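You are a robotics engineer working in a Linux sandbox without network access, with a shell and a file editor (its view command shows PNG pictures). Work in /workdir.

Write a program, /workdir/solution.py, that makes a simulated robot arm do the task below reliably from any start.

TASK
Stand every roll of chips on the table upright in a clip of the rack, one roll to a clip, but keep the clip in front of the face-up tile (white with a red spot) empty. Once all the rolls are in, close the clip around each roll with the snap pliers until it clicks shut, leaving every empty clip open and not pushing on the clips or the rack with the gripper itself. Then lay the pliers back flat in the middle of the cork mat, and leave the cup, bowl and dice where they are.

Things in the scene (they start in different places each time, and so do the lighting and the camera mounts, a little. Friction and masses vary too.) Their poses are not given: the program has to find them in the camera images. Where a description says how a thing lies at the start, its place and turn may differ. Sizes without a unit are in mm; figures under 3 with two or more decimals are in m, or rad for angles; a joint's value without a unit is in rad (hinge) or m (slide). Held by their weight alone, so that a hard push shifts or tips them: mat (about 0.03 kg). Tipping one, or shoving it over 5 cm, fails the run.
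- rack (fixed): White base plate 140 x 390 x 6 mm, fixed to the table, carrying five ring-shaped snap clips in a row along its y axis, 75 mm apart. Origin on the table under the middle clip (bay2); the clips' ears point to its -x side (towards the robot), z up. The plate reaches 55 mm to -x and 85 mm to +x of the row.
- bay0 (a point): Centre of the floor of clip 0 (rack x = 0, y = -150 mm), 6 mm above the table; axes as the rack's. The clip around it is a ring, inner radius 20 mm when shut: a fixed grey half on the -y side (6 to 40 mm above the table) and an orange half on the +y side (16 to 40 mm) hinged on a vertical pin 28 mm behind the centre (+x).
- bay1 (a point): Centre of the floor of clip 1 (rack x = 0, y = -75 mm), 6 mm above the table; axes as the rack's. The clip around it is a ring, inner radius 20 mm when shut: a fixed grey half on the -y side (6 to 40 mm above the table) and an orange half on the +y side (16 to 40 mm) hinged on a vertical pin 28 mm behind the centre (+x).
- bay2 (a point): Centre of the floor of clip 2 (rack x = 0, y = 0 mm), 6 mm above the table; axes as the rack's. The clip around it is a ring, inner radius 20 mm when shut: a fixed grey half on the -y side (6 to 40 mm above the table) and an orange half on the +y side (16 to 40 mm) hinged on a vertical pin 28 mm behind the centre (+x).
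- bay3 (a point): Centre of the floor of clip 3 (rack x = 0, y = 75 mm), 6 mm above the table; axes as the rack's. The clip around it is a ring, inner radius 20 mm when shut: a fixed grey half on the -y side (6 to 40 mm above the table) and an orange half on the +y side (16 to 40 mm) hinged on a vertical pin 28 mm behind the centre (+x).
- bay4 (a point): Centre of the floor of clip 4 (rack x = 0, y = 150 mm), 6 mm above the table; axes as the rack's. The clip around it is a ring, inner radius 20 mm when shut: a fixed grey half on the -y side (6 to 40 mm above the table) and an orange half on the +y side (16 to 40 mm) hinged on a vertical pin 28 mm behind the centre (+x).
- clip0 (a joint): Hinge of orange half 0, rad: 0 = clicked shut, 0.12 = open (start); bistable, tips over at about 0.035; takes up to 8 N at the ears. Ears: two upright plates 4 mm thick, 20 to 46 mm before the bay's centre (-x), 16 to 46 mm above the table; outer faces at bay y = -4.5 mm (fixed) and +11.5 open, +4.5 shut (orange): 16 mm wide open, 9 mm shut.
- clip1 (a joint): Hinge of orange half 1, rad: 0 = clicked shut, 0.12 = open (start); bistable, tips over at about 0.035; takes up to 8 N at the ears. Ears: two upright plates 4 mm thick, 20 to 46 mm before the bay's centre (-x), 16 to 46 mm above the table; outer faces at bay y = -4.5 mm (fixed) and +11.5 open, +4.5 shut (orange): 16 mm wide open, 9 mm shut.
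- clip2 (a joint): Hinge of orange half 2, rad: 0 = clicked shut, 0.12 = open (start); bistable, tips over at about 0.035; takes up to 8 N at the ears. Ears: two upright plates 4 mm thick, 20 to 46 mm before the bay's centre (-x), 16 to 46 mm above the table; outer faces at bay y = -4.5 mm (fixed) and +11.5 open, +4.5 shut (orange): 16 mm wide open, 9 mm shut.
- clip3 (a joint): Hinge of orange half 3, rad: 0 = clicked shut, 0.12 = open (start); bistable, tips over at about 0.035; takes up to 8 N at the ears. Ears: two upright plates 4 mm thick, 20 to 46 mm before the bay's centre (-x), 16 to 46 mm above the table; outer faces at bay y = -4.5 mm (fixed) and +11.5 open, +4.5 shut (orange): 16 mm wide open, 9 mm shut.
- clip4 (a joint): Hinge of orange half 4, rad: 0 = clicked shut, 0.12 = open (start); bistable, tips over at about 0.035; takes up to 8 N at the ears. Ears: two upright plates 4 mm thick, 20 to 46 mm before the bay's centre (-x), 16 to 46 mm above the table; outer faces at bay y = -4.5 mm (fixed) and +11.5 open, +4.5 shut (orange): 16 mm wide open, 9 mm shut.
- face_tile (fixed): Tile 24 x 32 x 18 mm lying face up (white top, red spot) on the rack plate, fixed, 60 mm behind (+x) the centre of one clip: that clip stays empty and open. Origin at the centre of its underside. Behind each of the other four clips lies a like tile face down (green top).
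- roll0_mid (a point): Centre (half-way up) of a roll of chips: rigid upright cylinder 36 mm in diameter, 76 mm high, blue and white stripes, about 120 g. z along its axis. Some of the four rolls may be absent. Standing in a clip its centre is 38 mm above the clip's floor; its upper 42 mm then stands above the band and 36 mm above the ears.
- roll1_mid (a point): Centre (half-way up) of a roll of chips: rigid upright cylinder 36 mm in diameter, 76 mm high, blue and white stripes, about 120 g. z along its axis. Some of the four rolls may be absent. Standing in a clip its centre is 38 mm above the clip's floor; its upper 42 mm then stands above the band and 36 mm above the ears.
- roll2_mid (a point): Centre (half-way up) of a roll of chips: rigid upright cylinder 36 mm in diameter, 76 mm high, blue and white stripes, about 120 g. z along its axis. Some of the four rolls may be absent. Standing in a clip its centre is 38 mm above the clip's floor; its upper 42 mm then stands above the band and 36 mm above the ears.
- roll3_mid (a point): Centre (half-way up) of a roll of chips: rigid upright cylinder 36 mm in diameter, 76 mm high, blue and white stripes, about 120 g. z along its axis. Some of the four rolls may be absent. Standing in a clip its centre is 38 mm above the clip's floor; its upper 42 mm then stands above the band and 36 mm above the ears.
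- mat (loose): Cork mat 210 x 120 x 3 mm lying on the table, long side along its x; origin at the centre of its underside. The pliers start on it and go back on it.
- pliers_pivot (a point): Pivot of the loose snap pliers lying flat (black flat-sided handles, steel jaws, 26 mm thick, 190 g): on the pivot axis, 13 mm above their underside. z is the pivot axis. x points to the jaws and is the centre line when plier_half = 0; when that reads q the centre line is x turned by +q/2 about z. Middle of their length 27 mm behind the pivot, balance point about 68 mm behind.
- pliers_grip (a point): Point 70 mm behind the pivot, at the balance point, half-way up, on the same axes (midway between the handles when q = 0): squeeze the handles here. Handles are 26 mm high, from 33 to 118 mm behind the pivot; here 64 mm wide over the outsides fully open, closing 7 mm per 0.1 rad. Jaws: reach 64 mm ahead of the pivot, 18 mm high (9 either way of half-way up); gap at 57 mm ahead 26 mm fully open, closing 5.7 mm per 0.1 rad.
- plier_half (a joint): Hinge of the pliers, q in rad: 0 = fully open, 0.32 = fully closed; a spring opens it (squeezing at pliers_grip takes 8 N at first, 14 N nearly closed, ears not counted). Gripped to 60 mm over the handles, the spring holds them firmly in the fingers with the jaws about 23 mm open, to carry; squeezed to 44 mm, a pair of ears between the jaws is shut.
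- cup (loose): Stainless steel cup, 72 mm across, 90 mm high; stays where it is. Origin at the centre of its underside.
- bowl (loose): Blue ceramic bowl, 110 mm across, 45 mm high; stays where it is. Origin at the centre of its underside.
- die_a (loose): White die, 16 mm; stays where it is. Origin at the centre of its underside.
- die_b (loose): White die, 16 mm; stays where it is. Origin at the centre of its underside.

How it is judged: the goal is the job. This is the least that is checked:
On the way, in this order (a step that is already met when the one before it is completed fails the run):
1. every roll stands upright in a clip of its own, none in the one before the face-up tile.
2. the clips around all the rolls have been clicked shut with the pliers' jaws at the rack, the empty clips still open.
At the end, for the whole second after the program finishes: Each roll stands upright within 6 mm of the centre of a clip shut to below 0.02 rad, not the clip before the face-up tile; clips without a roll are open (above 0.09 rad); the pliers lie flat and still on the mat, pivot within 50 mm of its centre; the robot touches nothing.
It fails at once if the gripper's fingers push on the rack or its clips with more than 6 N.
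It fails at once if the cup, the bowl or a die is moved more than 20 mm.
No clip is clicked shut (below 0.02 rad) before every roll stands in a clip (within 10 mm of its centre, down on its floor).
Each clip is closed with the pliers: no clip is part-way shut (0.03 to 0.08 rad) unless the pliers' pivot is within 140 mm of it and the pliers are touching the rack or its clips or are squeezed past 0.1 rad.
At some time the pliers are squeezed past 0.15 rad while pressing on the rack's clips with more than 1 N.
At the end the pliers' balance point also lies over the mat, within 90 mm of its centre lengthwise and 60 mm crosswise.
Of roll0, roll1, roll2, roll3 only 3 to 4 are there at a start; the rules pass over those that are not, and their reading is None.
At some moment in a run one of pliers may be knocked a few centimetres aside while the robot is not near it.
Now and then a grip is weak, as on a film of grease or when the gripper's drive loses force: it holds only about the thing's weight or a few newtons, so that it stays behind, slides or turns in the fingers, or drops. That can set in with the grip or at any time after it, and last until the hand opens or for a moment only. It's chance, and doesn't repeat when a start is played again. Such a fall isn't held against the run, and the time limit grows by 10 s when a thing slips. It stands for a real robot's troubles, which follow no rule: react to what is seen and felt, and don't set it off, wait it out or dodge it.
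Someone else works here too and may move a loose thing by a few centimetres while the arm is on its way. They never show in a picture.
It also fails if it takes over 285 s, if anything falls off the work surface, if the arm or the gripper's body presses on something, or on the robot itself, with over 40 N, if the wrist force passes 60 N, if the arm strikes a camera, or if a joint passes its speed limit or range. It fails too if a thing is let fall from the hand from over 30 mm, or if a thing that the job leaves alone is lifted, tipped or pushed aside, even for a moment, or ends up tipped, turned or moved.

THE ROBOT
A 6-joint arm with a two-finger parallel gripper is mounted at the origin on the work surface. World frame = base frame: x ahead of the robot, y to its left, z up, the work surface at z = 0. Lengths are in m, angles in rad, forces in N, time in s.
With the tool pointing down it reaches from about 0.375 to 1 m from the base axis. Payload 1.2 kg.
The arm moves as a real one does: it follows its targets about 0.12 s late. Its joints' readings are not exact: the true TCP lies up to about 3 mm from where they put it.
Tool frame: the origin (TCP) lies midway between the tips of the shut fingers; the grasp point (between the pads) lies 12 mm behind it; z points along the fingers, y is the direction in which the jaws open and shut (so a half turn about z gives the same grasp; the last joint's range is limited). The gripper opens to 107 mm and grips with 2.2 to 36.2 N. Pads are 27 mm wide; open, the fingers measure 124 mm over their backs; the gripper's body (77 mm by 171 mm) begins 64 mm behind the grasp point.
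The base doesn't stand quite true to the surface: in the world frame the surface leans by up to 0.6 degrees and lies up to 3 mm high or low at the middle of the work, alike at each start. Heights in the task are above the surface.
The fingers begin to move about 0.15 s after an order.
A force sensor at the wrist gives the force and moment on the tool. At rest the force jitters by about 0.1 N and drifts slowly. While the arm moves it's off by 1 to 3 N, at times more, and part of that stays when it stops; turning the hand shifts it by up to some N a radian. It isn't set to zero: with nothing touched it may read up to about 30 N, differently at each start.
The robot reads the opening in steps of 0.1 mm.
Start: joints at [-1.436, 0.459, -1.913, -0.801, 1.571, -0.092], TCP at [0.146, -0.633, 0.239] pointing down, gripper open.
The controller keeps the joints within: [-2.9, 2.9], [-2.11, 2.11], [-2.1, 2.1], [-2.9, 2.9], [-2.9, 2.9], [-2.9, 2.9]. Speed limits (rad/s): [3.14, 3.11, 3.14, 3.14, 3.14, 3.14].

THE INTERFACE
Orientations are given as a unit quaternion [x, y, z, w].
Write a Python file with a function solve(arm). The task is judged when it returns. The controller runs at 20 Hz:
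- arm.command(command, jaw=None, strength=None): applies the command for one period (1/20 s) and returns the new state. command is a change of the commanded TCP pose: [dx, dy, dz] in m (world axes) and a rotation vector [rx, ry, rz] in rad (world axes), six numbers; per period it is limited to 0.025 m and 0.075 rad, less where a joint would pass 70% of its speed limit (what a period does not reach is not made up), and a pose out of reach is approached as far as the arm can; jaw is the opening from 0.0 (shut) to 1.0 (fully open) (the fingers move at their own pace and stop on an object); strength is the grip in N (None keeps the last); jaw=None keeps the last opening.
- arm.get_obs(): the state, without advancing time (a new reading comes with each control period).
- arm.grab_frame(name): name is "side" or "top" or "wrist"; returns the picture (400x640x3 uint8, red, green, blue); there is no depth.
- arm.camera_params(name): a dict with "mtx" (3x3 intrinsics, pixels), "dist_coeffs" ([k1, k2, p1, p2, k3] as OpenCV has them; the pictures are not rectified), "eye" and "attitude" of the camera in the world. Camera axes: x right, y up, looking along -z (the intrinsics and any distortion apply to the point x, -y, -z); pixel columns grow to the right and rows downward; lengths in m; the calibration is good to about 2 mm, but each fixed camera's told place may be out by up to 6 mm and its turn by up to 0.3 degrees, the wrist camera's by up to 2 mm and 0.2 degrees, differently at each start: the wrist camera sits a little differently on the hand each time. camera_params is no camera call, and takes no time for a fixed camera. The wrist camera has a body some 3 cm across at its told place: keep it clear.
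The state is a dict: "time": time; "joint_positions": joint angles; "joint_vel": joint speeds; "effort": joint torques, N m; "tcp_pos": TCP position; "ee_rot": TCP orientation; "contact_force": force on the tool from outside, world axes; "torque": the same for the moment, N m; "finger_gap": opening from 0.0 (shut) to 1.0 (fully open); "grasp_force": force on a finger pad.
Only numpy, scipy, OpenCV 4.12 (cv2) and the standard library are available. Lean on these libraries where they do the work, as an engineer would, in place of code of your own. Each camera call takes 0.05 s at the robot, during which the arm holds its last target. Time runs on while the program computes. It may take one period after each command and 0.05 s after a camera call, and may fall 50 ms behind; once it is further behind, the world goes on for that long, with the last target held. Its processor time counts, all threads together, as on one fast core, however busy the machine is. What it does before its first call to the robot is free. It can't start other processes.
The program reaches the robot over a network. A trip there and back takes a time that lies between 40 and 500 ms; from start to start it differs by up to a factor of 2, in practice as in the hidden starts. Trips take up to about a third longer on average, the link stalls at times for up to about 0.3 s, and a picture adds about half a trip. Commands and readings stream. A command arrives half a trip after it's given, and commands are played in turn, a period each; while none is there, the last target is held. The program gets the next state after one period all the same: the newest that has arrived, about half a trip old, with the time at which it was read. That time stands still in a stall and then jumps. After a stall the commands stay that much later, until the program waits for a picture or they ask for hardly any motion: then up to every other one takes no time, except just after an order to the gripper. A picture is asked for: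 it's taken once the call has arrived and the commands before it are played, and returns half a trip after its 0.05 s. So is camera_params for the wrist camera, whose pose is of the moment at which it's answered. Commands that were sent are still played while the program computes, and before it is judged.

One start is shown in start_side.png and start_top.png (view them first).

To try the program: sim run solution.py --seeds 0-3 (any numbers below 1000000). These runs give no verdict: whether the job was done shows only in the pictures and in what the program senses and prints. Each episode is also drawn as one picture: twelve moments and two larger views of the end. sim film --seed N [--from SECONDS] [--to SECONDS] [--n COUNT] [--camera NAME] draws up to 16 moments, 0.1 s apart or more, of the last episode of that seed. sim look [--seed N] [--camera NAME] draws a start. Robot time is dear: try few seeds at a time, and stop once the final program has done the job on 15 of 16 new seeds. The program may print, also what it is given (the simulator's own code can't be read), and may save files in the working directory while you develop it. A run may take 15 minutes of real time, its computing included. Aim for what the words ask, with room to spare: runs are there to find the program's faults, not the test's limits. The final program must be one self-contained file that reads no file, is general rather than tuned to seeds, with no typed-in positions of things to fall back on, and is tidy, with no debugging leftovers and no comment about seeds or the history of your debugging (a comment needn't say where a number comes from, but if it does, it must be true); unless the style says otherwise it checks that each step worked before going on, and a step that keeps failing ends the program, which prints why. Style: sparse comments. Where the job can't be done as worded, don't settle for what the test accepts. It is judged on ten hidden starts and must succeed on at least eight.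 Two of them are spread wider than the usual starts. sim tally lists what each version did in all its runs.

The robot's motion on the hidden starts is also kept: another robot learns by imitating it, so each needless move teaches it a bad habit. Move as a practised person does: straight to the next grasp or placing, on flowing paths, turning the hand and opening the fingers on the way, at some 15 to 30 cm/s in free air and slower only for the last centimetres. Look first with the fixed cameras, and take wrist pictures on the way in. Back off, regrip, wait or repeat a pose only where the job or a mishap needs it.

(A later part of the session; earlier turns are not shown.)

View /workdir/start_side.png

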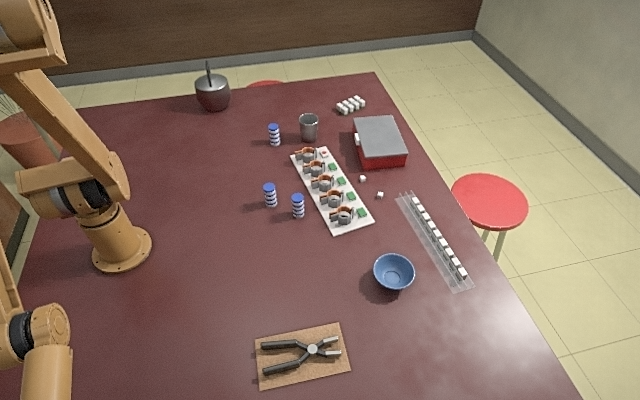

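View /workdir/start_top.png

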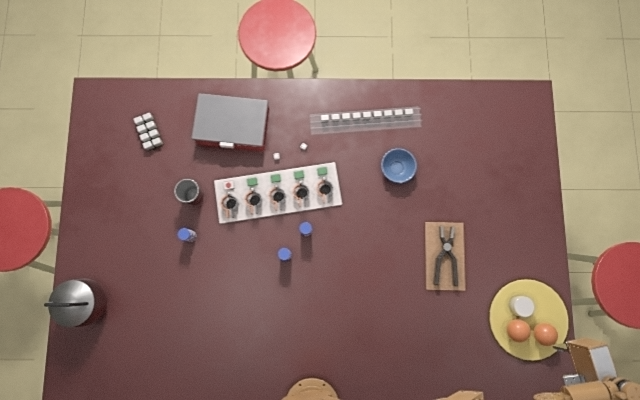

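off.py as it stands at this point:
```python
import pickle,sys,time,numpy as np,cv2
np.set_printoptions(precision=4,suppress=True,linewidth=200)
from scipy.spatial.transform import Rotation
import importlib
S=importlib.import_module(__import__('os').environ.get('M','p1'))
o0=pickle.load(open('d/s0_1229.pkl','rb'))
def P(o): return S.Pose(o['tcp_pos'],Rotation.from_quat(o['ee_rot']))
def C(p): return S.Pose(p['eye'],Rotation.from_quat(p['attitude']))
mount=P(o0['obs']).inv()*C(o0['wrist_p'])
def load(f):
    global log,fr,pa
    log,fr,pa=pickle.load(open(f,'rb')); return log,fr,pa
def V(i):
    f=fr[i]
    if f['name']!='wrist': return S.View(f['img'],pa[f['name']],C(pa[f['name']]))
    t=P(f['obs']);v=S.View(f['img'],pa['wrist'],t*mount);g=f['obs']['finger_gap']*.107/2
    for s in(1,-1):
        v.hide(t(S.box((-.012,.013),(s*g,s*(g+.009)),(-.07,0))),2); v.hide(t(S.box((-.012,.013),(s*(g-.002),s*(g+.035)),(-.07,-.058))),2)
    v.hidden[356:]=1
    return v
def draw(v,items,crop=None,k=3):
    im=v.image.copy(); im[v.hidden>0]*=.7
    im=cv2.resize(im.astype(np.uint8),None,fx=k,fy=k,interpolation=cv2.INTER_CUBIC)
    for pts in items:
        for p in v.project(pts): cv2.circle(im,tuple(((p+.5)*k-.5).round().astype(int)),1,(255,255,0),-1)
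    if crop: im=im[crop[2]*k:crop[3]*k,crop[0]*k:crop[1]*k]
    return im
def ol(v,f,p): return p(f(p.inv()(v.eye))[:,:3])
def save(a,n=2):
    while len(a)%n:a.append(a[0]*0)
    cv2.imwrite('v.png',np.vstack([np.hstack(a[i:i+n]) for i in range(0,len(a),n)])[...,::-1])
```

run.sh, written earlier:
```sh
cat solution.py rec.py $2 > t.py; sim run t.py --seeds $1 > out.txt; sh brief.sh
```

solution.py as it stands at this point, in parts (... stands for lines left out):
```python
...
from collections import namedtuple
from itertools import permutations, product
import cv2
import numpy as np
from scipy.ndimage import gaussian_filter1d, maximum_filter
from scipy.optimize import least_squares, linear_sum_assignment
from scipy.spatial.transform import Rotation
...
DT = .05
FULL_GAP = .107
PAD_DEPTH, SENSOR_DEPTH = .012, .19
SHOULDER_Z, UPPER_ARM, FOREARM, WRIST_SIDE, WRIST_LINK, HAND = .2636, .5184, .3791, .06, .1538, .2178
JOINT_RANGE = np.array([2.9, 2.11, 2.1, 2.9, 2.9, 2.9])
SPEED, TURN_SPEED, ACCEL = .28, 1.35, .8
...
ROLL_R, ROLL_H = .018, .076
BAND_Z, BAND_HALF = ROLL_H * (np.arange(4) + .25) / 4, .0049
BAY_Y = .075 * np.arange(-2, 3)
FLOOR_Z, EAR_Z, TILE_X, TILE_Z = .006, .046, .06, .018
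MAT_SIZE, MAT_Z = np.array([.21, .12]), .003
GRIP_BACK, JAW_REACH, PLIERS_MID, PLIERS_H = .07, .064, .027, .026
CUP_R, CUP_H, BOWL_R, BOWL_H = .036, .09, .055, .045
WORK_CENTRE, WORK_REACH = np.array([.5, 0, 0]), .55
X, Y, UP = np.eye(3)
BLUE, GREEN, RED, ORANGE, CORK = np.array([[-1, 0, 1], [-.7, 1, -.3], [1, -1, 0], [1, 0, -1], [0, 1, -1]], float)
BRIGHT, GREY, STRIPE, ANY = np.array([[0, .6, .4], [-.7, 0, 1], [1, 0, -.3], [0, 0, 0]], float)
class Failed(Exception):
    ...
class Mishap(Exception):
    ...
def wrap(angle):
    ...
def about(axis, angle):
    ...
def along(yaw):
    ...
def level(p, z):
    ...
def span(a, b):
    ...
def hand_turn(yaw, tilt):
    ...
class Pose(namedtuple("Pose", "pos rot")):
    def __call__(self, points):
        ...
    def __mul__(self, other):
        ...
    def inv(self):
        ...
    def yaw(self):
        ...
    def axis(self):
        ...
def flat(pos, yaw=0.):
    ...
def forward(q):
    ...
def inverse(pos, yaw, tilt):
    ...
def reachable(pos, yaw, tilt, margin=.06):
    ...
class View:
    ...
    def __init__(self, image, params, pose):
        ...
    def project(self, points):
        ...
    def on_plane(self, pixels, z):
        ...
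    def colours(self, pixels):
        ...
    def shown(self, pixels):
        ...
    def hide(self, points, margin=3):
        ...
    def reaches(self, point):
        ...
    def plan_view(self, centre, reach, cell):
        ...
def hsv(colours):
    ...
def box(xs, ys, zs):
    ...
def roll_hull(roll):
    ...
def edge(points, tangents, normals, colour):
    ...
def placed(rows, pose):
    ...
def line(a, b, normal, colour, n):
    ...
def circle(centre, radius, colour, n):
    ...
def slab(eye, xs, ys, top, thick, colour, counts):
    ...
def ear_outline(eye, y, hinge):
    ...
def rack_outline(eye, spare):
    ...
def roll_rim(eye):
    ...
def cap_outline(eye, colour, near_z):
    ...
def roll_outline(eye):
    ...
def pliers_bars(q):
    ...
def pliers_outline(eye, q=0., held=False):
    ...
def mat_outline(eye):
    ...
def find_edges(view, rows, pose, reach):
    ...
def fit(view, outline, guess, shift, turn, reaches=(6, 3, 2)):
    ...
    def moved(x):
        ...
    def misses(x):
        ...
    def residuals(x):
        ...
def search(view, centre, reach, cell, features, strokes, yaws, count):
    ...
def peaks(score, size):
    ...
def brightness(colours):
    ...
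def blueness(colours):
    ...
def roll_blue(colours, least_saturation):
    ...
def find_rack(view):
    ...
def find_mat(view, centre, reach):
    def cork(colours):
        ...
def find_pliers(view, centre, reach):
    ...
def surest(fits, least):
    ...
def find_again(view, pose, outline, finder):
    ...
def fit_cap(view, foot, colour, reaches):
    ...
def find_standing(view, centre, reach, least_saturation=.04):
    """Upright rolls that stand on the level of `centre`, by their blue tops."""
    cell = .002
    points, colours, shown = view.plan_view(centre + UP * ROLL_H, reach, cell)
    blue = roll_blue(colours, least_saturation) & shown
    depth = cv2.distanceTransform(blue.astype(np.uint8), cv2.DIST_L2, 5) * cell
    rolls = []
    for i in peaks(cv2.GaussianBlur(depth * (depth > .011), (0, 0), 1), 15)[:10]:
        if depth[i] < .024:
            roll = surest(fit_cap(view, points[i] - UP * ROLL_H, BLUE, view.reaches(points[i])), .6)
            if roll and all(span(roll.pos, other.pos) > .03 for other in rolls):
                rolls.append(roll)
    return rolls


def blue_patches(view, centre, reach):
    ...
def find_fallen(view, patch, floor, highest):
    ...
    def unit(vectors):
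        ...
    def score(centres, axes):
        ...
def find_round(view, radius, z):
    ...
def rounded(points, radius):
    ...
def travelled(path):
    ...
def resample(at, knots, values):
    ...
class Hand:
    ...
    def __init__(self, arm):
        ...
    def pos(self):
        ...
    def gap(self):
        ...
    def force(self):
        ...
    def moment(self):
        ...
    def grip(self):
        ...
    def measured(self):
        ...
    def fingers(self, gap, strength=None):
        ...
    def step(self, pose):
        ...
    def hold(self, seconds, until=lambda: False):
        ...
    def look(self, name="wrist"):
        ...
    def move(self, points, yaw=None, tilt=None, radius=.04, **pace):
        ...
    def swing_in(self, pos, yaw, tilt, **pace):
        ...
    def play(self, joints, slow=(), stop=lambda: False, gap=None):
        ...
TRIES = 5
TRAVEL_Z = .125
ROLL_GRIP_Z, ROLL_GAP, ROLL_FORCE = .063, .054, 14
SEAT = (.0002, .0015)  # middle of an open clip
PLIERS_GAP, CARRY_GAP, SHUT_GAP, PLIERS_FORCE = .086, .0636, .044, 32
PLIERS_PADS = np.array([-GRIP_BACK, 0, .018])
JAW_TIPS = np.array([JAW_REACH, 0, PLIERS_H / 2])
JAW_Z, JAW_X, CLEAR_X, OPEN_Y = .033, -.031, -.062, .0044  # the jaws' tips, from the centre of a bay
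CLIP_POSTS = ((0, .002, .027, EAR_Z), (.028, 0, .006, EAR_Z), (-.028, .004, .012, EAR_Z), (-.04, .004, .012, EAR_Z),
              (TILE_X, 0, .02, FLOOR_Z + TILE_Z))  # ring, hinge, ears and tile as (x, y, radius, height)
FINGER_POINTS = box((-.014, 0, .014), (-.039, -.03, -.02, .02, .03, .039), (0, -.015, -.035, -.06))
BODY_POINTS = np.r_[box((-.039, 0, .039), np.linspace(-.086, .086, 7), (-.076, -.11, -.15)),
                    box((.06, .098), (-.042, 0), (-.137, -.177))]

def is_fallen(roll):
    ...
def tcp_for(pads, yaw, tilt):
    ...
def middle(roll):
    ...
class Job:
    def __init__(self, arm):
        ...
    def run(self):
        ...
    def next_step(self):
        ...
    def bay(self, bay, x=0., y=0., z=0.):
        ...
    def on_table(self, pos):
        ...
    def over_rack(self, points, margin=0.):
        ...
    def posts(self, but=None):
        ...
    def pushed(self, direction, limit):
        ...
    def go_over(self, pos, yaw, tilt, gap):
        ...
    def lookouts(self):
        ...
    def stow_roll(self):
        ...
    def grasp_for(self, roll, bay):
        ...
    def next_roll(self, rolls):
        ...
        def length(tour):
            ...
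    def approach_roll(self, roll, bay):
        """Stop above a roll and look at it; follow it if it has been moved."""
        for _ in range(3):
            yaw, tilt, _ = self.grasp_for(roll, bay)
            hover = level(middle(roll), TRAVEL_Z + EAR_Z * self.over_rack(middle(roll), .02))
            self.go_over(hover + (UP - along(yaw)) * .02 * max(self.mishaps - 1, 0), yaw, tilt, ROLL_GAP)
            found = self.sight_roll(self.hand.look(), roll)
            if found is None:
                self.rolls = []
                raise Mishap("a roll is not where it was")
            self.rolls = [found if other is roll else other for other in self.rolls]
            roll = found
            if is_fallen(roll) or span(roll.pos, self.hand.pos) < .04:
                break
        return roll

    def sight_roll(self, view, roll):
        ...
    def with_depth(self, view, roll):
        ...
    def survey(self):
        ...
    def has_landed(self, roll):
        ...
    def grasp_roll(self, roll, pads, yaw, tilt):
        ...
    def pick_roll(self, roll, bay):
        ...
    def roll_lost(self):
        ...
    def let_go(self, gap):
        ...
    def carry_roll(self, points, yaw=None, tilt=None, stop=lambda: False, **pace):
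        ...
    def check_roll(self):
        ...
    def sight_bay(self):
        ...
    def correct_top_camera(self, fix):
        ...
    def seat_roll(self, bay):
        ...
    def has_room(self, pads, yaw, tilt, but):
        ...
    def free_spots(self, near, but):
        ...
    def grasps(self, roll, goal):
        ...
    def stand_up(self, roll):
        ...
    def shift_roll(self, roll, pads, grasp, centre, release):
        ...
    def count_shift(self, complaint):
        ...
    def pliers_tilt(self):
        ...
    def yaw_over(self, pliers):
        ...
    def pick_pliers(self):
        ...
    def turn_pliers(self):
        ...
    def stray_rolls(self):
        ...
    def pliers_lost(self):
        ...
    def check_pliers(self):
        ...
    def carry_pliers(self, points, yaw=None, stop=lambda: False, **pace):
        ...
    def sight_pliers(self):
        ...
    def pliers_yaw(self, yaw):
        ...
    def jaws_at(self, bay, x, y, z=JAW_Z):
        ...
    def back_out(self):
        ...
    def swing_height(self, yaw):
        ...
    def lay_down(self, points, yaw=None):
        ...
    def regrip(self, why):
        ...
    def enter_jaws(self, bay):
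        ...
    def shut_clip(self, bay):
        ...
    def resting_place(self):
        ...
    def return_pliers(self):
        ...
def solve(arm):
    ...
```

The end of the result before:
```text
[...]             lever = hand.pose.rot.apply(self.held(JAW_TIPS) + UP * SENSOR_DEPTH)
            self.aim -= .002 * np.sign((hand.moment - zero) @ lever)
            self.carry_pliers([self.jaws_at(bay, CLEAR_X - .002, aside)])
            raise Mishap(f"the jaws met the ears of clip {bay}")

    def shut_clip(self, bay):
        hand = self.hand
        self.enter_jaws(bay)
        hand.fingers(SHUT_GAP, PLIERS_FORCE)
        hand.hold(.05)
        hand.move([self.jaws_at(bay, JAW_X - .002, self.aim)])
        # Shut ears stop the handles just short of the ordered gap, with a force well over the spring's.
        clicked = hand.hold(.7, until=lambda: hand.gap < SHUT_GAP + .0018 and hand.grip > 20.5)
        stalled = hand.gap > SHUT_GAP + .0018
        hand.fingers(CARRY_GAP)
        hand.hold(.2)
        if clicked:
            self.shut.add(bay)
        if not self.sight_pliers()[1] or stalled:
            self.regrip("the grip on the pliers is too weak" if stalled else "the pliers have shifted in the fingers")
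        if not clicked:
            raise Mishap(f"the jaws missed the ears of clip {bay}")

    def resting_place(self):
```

```bash
cd /workdir && for s in 1 -1; do cat > tam4.py <<EOF
_ja=Job.jaws_at
Job.jaws_at=lambda self,bay,x,y,z=JAW_Z: _ja(self,bay,x,y+$s*.0055,z)
_sc=Job.shut_clip
def _s(self,bay):
    try: _sc(self,bay)
    finally: print('0 s: aim',self.aim)
Job.shut_clip=_s
EOF
sh run.sh 200 tam4.py; done; sh run.sh 307
```

```text
seed 200: ran (44.15 s, 0.79 s of it while the program computed)
  peaks : {'wrist_N': 20.24, 'joint_speed': 0.36}
    0 s: aim 0
    0 s: aim -0.002
    32.1 s: the jaws met the ears of clip 3
    0 s: aim -0.002
    0 s: aim -0.002
    INSPECT spare 1 total 3 [(0.13, []), (0.13, []), (0.0, [2.1]), (0.0, [1.6]), (0.01, [3.0])]
    LOG /workdir/d/r24988_1672.pkl
seed 200: ran (46.74 s, 0.82 s of it while the program computed)
  peaks : {'wrist_N': 21.62, 'joint_speed': 0.36}
    0 s: aim 0.002
    29.7 s: the jaws met the ears of clip 2
    0 s: aim 0.004
    31.1 s: the jaws met the ears of clip 2
    0 s: aim 0.006
    32.4 s: the jaws met the ears of clip 2
    0 s: aim 0.006
    0 s: aim 0.006
    0 s: aim 0.006
    INSPECT spare 1 total 3 [(0.13, []), (0.12, []), (0.0, [1.4]), (0.0, [1.5]), (0.01, [3.0])]
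    LOG /workdir/d/r25026_3569.pkl
seed 307: ran (43.3 s, 0.81 s of it while the program computed)
  peaks : {'wrist_N': 4.44, 'joint_speed': 0.36}
    INSPECT spare 1 total 3 [(0.12, []), (0.12, []), (0.0, [0.8]), (0.0, [2.8]), (0.0, [3.8])]
    LOG /workdir/d/r25056_5613.pkl
```

```bash
cd /workdir && sed -i 's/\.033, -\.031, -\.062, \.0044/.033, -.031, -.062, .0054/' solution.py && grep -n 'OPEN_Y =' solution.py && cat > tam4.py <<'EOF'
_ej=Job.enter_jaws
_seen=set()
def _e(self,bay):
    self.aim=0 if bay in _seen else (.003,-.003)[(len(self.shut)+self.spare)%2]
    print('0 s: try',bay,self.aim); _seen.add(bay)
    _ej(self,bay); self.aim=0
Job.enter_jaws=_e
EOF
sh run.sh 300,306,309 tam4.py
```

```text
700:JAW_Z, JAW_X, CLEAR_X, OPEN_Y = .033, -.031, -.062, .0054  # the jaws' tips, from the centre of a bay
seed 300: ran (54.64 s, 1.1 s of it while the program computed)
  peaks : {'wrist_N': 19.17, 'joint_speed': 0.34}; upsets: ['roll0 was moved 15 mm at 11.3 s']
    0 s: try 0 -0.003
    0 s: try 2 0.003
    0 s: try 3 -0.003
    0 s: try 4 0.003
    43.9 s: the jaws met the ears of clip 4
    0 s: try 4 0
    INSPECT spare 1 total 4 [(0.01, [0.9]), (0.13, []), (0.0, [1.5]), (0.01, [1.2]), (0.01, [3.4])]
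    LOG /workdir/d/r25115_6778.pkl
seed 306: ran (52.13 s, 1.04 s of it while the program computed)
  peaks : {'wrist_N': 6.53, 'joint_speed': 0.35}; upsets: ['roll0 was moved 31 mm at 5.9 s']
    0 s: try 0 0.003
    0 s: try 1 -0.003
    0 s: try 3 0.003
    0 s: try 4 -0.003
    INSPECT spare 2 total 4 [(0.02, [0.7]), (0.01, [2.1]), (0.12, []), (0.0, [1.1]), (0.01, [1.7])]
    LOG /workdir/d/r25115_6779.pkl
seed 309: ran (56.15 s, 1.04 s of it while the program computed)
  peaks : {'wrist_N': 10.71, 'joint_speed': 0.38}; upsets: ['pliers knocked at 15.3 s']
    0 s: try 0 -0.003
    0 s: try 1 0.003
    0 s: try 2 -0.003
    42.1 s: the jaws met the ears of clip 2
    0 s: try 2 0
    0 s: try 4 0.003
    INSPECT spare 3 total 4 [(0.01, [0.5]), (0.0, [0.7]), (0.0, [1.6]), (0.12, []), (0.01, [2.8])]
    LOG /workdir/d/r25117_6782.pkl
```

```bash
cd /workdir && md5sum solution.py; for s in 400-403 404-407; do sim run solution.py --seeds $s | sed 's/(forces smoothed.*limit)//'; done | tee final1.txt
```

```text
faced436323742ee3b9cb18b710185e6  solution.py
seed 400: ran (45.4 s, 0.95 s of it while the program computed)
  peaks : {'wrist_N': 5.1, 'joint_speed': 0.34}; upsets: ['pliers knocked at 25.2 s']
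  printed:
    Done: rolls shut in clips [1, 2, 3], face-up tile behind clip 4.
seed 401: ran (50.84 s, 0.83 s of it while the program computed)
  peaks : {'wrist_N': 4.41, 'joint_speed': 0.38}; upsets: ['roll0 was moved 19 mm at 5.8 s']
  printed:
    Done: rolls shut in clips [0, 1, 2, 4], face-up tile behind clip 3.
seed 402: ran (49.78 s, 0.86 s of it while the program computed)
  peaks : {'wrist_N': 5.02, 'joint_speed': 0.37}; upsets: ['roll0 was moved 20 mm at 5.3 s']
  printed:
    Done: rolls shut in clips [0, 2, 3, 4], face-up tile behind clip 1.
seed 403: ran (51.92 s, 0.82 s of it while the program computed)
  peaks : {'wrist_N': 5.59, 'joint_speed': 0.37}; upsets: ['roll0 was moved 28 mm at 5.5 s', 'pliers knocked at 18.9 s']
  printed:
    Done: rolls shut in clips [0, 1, 2, 3], face-up tile behind clip 4.
seed 400 drawn, picture: /workdir/pics/film_87_400.png
seed 401 drawn, picture: /workdir/pics/film_87_401.png
seed 402 drawn, picture: /workdir/pics/film_87_402.png
seed 403 drawn, picture: /workdir/pics/film_87_403.png
4 run
seed 404: ran (76.21 s, 1.46 s of it while the program computed)
  peaks : {'wrist_N': 4.97, 'joint_speed': 0.44}; upsets: ['roll0 was moved 27 mm at 5.4 s', 'pliers knocked at 36.2 s']
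  printed:
    Done: rolls shut in clips [0, 1, 3, 4], face-up tile behind clip 2.
seed 405: ran (51.56 s, 0.88 s of it while the program computed)
  peaks : {'wrist_N': 5.79, 'joint_speed': 0.35}
  printed:
    Done: rolls shut in clips [0, 1, 2, 3], face-up tile behind clip 4.
seed 406: ran (51.53 s, 0.83 s of it while the program computed)
  peaks : {'wrist_N': 4.52, 'joint_speed': 0.36}; upsets: ['pliers knocked at 24.7 s']
  printed:
    8.4 s: a roll slipped from the fingers
    Done: rolls shut in clips [0, 1, 2, 3], face-up tile behind clip 4.
seed 407: ran (41.6 s, 0.75 s of it while the program computed)
  peaks : {'wrist_N': 7.52, 'joint_speed': 0.37}; upsets: ['pliers knocked at 23.7 s']
  printed:
    Done: rolls shut in clips [2, 3, 4], face-up tile behind clip 1.
seed 404 drawn, picture: /workdir/pics/film_91_404.png
seed 405 drawn, picture: /workdir/pics/film_91_405.png
seed 406 drawn, picture: /workdir/pics/film_91_406.png
seed 407 drawn, picture: /workdir/pics/film_91_407.png
4 run
```

View /workdir/pics/film_91_404.png

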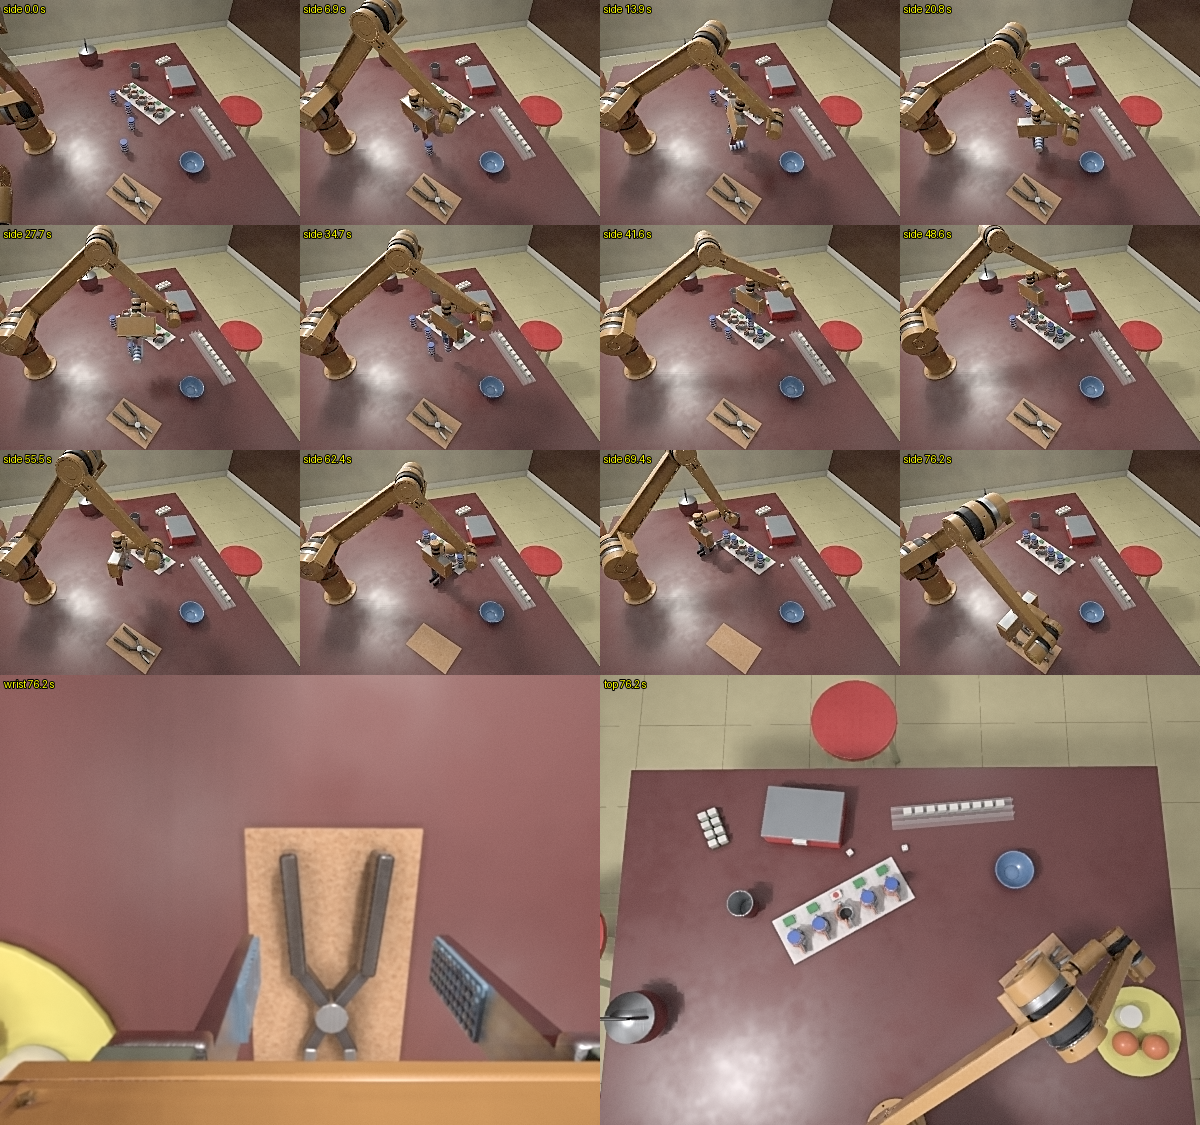

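```bash
cd /workdir && sim film --seed 404 --from 4 --to 14 --n 16 --camera side; sim film --seed 404 --from 14 --to 34 --n 16 --camera side; sim film --seed 404 --from 5 --to 14 --n 16 --camera wrist
```

```text
picture: /workdir/pics/part_2_404.png
picture: /workdir/pics/part_3_404.png
picture: /workdir/pics/part_4_404.png
```

View /workdir/pics/part_2_404.png

View /workdir/pics/part_4_404.png

View /workdir/pics/part_3_404.png

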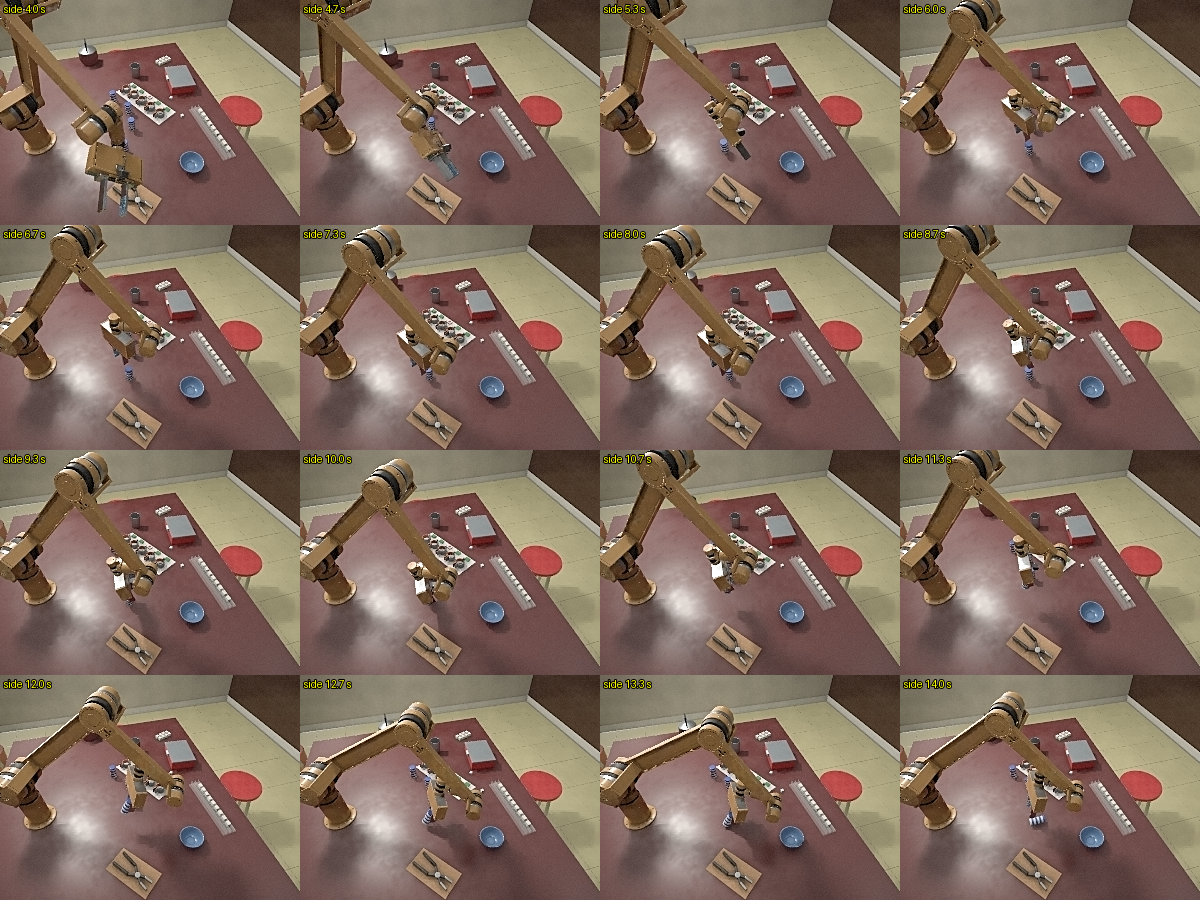

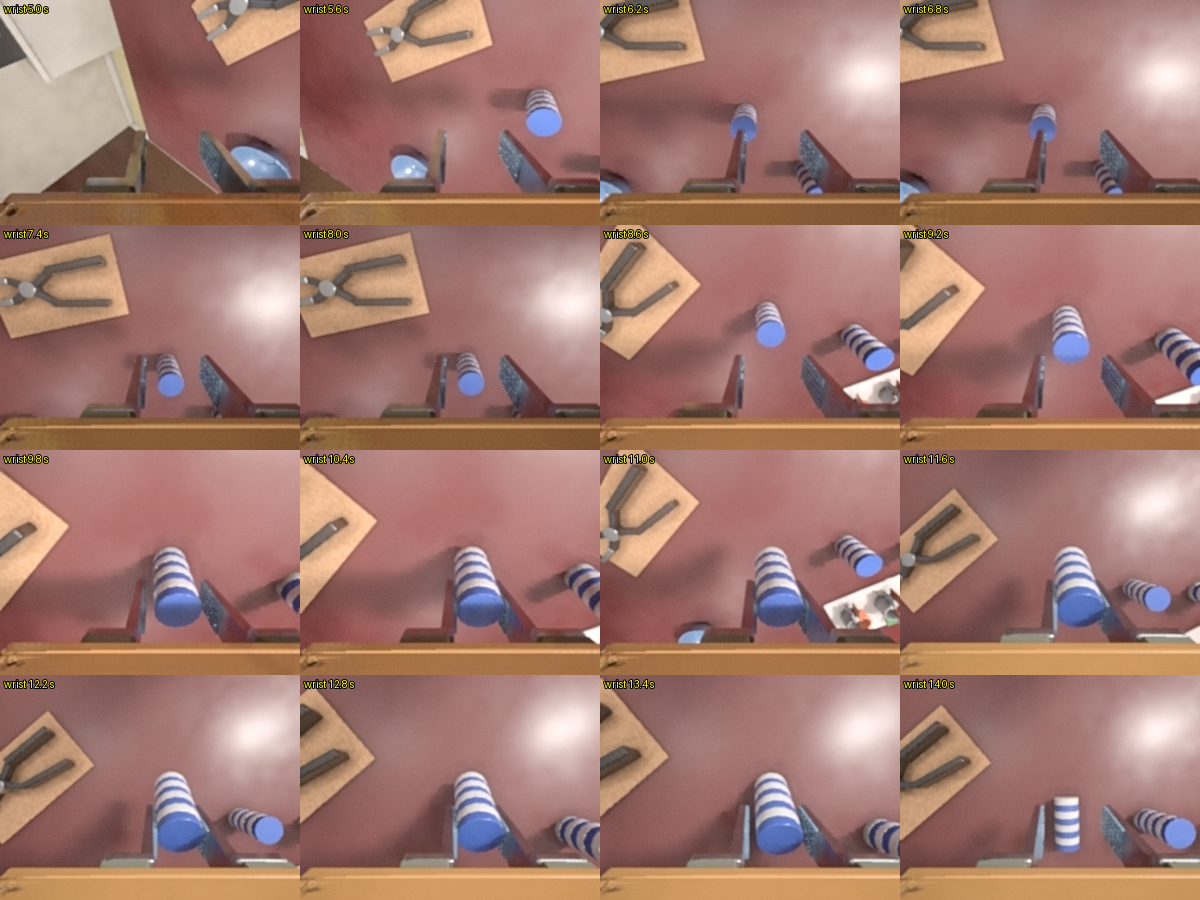

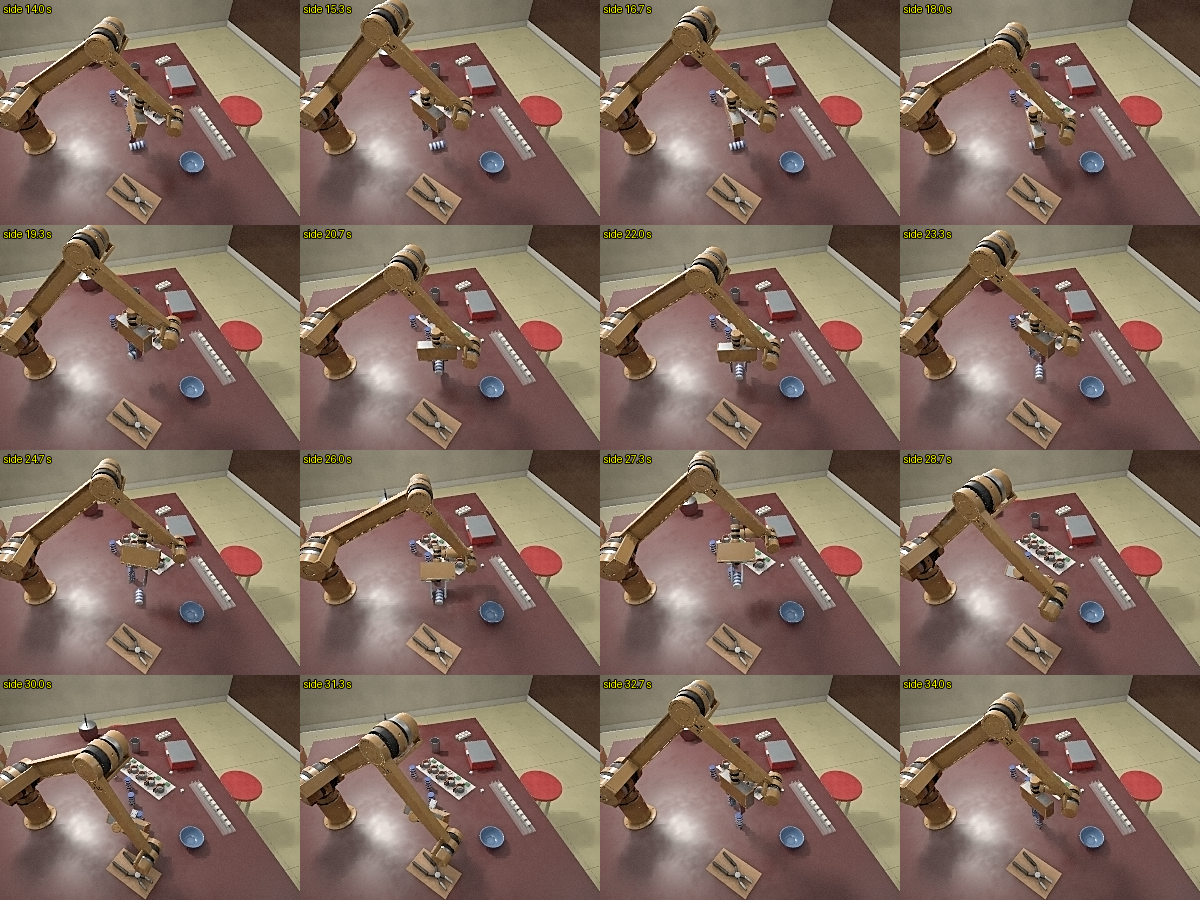

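```bash
cd /workdir && cp solution.py sol_v2.py && cat > tam5.py <<'EOF'
_sr=Job.sight_roll
def _s(self,view,roll):
    r=_sr(self,view,roll); note('s: sight',roll.pos,r and (r.pos,r.axis)); 
    raise Failed('probe')
Job.sight_roll=_s
EOF
sh run.sh 404 tam5.py; grep sight out.txt; sed -n '/def sight_roll/,/def survey/p' solution.py
```

```text
seed 404: ran (9.4 s, 0.97 s of it while the program computed)
  peaks : {'wrist_N': 0.67, 'joint_speed': 0.35}; upsets: ['roll0 was moved 27 mm at 5.4 s']
    7.4 #3 s: sight [ 0.4123 -0.1649 -0.    ] (array([ 0.4673, -0.1905,  0.0077]), array([-0.483 ,  0.0328,  0.875 ]))
    Stopped: probe
    LOG /workdir/d/r25270_27052.pkl
    7.4 #3 s: sight [ 0.4123 -0.1649 -0.    ] (array([ 0.4673, -0.1905,  0.0077]), array([-0.483 ,  0.0328,  0.875 ]))
    def sight_roll(self, view, roll):
        """Find a roll again in a wrist picture, and note any neighbour that has been moved."""
        place = self.on_table(middle(roll))
        known = [roll] + [other for other in self.rolls if other is not roll]
        for bay in self.filled:
            view.hide(roll_hull(flat(self.bay(bay, *SEAT, FLOOR_Z))), 5)
        for z in (0, .04) if self.over_rack(place, .03) else (0,):
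            seen = []
            for other in find_standing(view, place + UP * z, .11):
                if self.over_rack(other.pos):
                    leaning = fit(view, roll_outline, other, (.003, .003, .008), (.05, .05, 1e-4), (4, 2, 2))
                    other = surest([leaning], .55)
                seen += [other] if other else []
            costs = np.array([[min(span(a.pos, b.pos), .09) ** .5 for b in seen] for a in known])
            pairs = {i: seen[j] for i, j in zip(*linear_sum_assignment(costs)) if span(known[i].pos, seen[j].pos) < .09}
            if 0 in pairs:
                moved = {i: now for i, now in pairs.items() if i and span(now.pos, known[i].pos) > .02}
                self.rolls = [moved.get(i, other) for i, other in enumerate(known)]
                return pairs[0]
        for other in known[1:]:
            view.hide(roll_hull(other), 5)
        if not self.over_rack(place, .03) and not is_fallen(roll):
            glaring = surest(fit_cap(view, place, ANY, (18, 8, 3, 2)), .75)
            if glaring:
                return glaring
        for patch in blue_patches(view, place + UP * .035, .13)[:2]:
            found = find_fallen(view, patch, place[2], .085 if self.over_rack(patch, .04) else .04)
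            if found:
                return self.with_depth(view, found)
        return None

    def with_depth(self, view, roll):
        """One picture says little about how high a fallen roll lies: go by the table, or by a second picture."""
        hand, centre = self.hand, middle(roll)
        floor = self.on_table(centre)[2]
        if not self.over_rack(centre, .04) and abs(roll.axis[2]) < .2:
            rot = Rotation.align_vectors([level(roll.axis, 0)], [UP])[0]
            return Pose(view.on_plane(view.project(centre), floor + ROLL_R)[0], rot) * flat(-UP * ROLL_H / 2)
        hand.move([level(centre - along(hand.yaw) * .07, hand.pos[2])])
        second = hand.look()
        again = find_fallen(second, view.on_plane(view.project(centre), floor + .045)[0], floor, .085)
        if again is None:
            return None
        rays = np.column_stack([centre - view.eye, second.eye - middle(again)])
        centre = view.eye + rays[:, 0] * np.linalg.lstsq(rays, second.eye - view.eye)[0][0]
        return Pose(centre, roll.rot) * flat(-UP * ROLL_H / 2)

    def survey(self):
```

```bash
cd /workdir && cat > t404.py <<'EOF'
import os; os.environ['M']='solution'
import off; from off import *
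load('d/r25270_27052.pkl')
ims=[]
for i in (2,3):
    v=V(i); place=np.array([.4123,-.1649,0])
    pts,col,shown=v.plan_view(place+S.UP*S.ROLL_H,.11,.002)
    blue=S.roll_blue(col,.04)&shown
    depth=cv2.distanceTransform(blue.astype(np.uint8),cv2.DIST_L2,5)*.002
    print(i,depth.max(),pts[np.unravel_index(depth.argmax(),depth.shape)])
    for k in S.peaks(cv2.GaussianBlur(depth*(depth>.011),(0,0),1),15): print([(p.pos,s) for p,s in S.fit_cap(v,pts[k]-S.UP*S.ROLL_H,S.BLUE,v.reaches(pts[k]))])
    r=S.find_standing(v,place,.11); print([x.pos for x in r])
    ims.append(draw(v,[ol(v,S.roll_outline,x) for x in r],(200,150,500,370)))
save(ims)
EOF
python3 t404.py
```

View /workdir/v.png

```text
2 0.010000001 [ 0.4223 -0.1909  0.076 ]
[]
3 0.0175752 [ 0.4303 -0.1909  0.076 ]
[(array([ 0.4327, -0.189 , -0.0004]), np.float64(0.9833333333333333)), (array([ 0.4311, -0.1904,  0.0003]), np.float64(1.0))]
[array([ 0.4311, -0.1904,  0.0003])]
Traceback (most recent call last):
  File "/workdir/t404.py", line 14, in <module>
    save(ims)
    ~~~~^^^^^
  File "/workdir/off.py", line 31, in save
    cv2.imwrite('v.png',np.vstack([np.hstack(a[i:i+n]) for i in range(0,len(a),n)])[...,::-1])
    ~~~~~~~~~~~^^^^^^^^^^^^^^^^^^^^^^^^^^^^^^^^^^^^^^^^^^^^^^^^^^^^^^^^^^^^^^^^^^^^^^^^^^^^^^^
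cv2.error: OpenCV(4.12.0) /io/opencv/modules/imgcodecs/src/loadsave.cpp:1146: error: (-215:Assertion failed) !_img.empty() in function 'imwrite'
```

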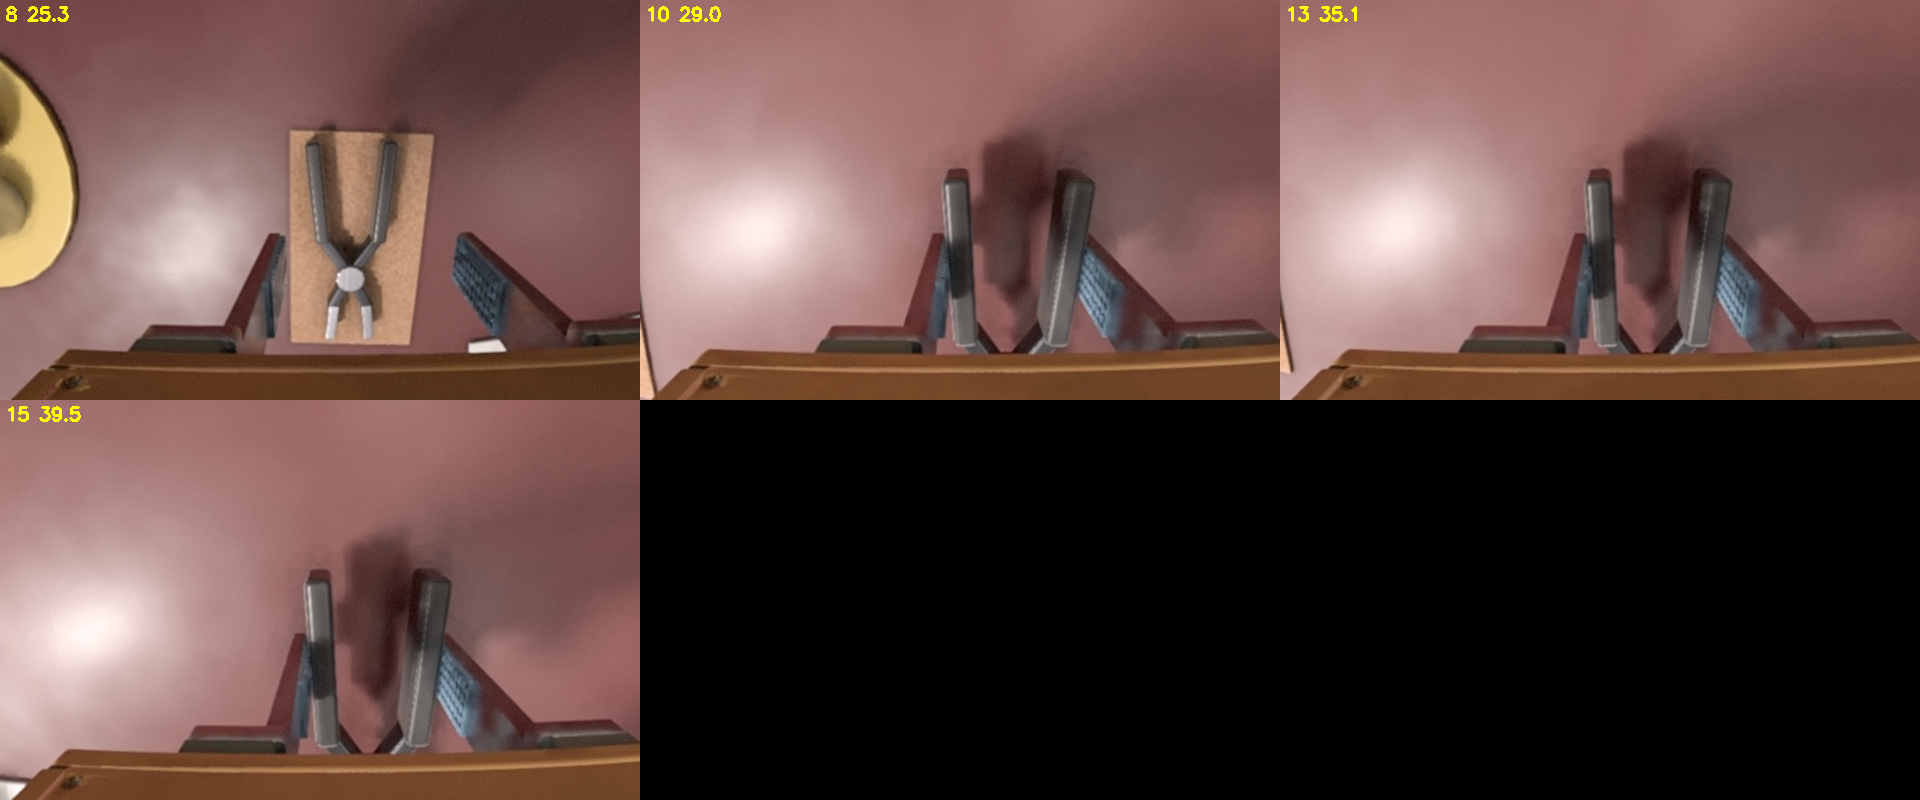

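```bash
cd /workdir && cat > tam5.py <<'EOF'
def _run(self):
    roll,bay=self.next_roll(self.rolls); yaw,tilt,_=self.grasp_for(roll,bay)
    self.go_over(level(roll.pos,TRAVEL_Z),yaw,tilt,ROLL_GAP); self.hand.hold(1)
    roll=self.sight_roll(self.hand.look(),roll)
    for r in (.027,.038):
        for a in np.arange(12)*np.pi/6:
            self.hand.move([level(roll.pos+along(a+yaw)*r,TRAVEL_Z)]); self.hand.look()
Job.run=_run
EOF
sh run.sh 200,309 tam5.py
```

```bash
cd /workdir && python3 - <<'EOF'
s = open('solution.py').read()
def rep(a, b, n=1):
    global s
    assert s.count(a) == n, (s.count(a), a)
    s = s.replace(a, b)
rep('''    rolls = []
    for i in peaks(cv2.GaussianBlur(depth * (depth > .011), (0, 0), 1), 15)[:10]:
        if depth[i] < .024:
''', '''    disc = np.hypot(*np.mgrid[-9:10, -9:10]) * cell < ROLL_R
    cover, seen = (cv2.filter2D(votes.astype(float), -1, disc / disc.sum()) for votes in (2 * blue - shown, shown))
    whole = peaks(cv2.GaussianBlur(depth * (depth > .011), (0, 0), 1), 15)
    part_hidden = [i for i in peaks(cover * (cover > .25), 15) if seen[i] < .9]
    rolls = []
    for i in whole[:10] + part_hidden[:3]:
        if depth[i] < .024:
''')
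a = s.index("    def with_depth"); b = s.index("    def survey")
s = s[:a] + '''    def with_depth(self, view, roll):
        """One picture says little about how high a fallen roll lies: go by the table, or by a second picture."""
        hand, centre = self.hand, middle(roll)
        floor, on_table = self.on_table(centre), not self.over_rack(centre, .04)
        if not (on_table and abs(roll.axis[2]) < .2 and view.shown(view.project(roll_hull(roll))).all()):
            hand.move([level(centre - along(hand.yaw) * .07, hand.pos[2])])
            first, view = view, hand.look()
            for other in find_standing(view, floor, .05) if on_table else []:
                if span(other.pos, floor) < .03:
                    return other
            roll = find_fallen(view, first.on_plane(first.project(centre), floor[2] + .045)[0], floor[2], .085)
            if roll is None:
                return None
            rays = np.column_stack([centre - first.eye, view.eye - middle(roll)])
            centre = view.eye - rays[:, 1] * np.linalg.lstsq(rays, view.eye - first.eye)[0][1]
        axis = roll.axis
        if on_table and not .3 < abs(axis[2]) < .7:
            axis, height = (level(axis, 0), ROLL_R) if abs(axis[2]) < .5 else (UP * axis[2], ROLL_H / 2)
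            centre = view.on_plane(view.project(centre), floor[2] + height)[0]
        return Pose(centre, Rotation.align_vectors([axis], [UP])[0]) * flat(-UP * ROLL_H / 2)

''' + s[b:]
open('solution.py', 'w').write(s)
EOF
python3 -m pyflakes solution.py; python3 t404.py 2>&1 | head -8
```

```text
seed 200: ran (25.94 s, 0.55 s of it while the program computed)
  peaks : {'wrist_N': 0.53, 'joint_speed': 0.36}
    LOG /workdir/d/r25330_27769.pkl
seed 309: ran (26.42 s, 0.48 s of it while the program computed)
  peaks : {'wrist_N': 0.51, 'joint_speed': 0.38}; upsets: ['pliers knocked at 15.3 s']
    LOG /workdir/d/r25329_27770.pkl
```

```text
2 0.010000001 [ 0.4223 -0.1909  0.076 ]
[array([ 0.4314, -0.1894,  0.0001])]
3 0.0175752 [ 0.4303 -0.1909  0.076 ]
[(array([ 0.4327, -0.189 , -0.0004]), np.float64(0.9833333333333333)), (array([ 0.4311, -0.1904,  0.0003]), np.float64(1.0))]
[array([ 0.4311, -0.1904,  0.0003])]
Traceback (most recent call last):
  File "/workdir/t404.py", line 14, in <module>
    save(ims)
```

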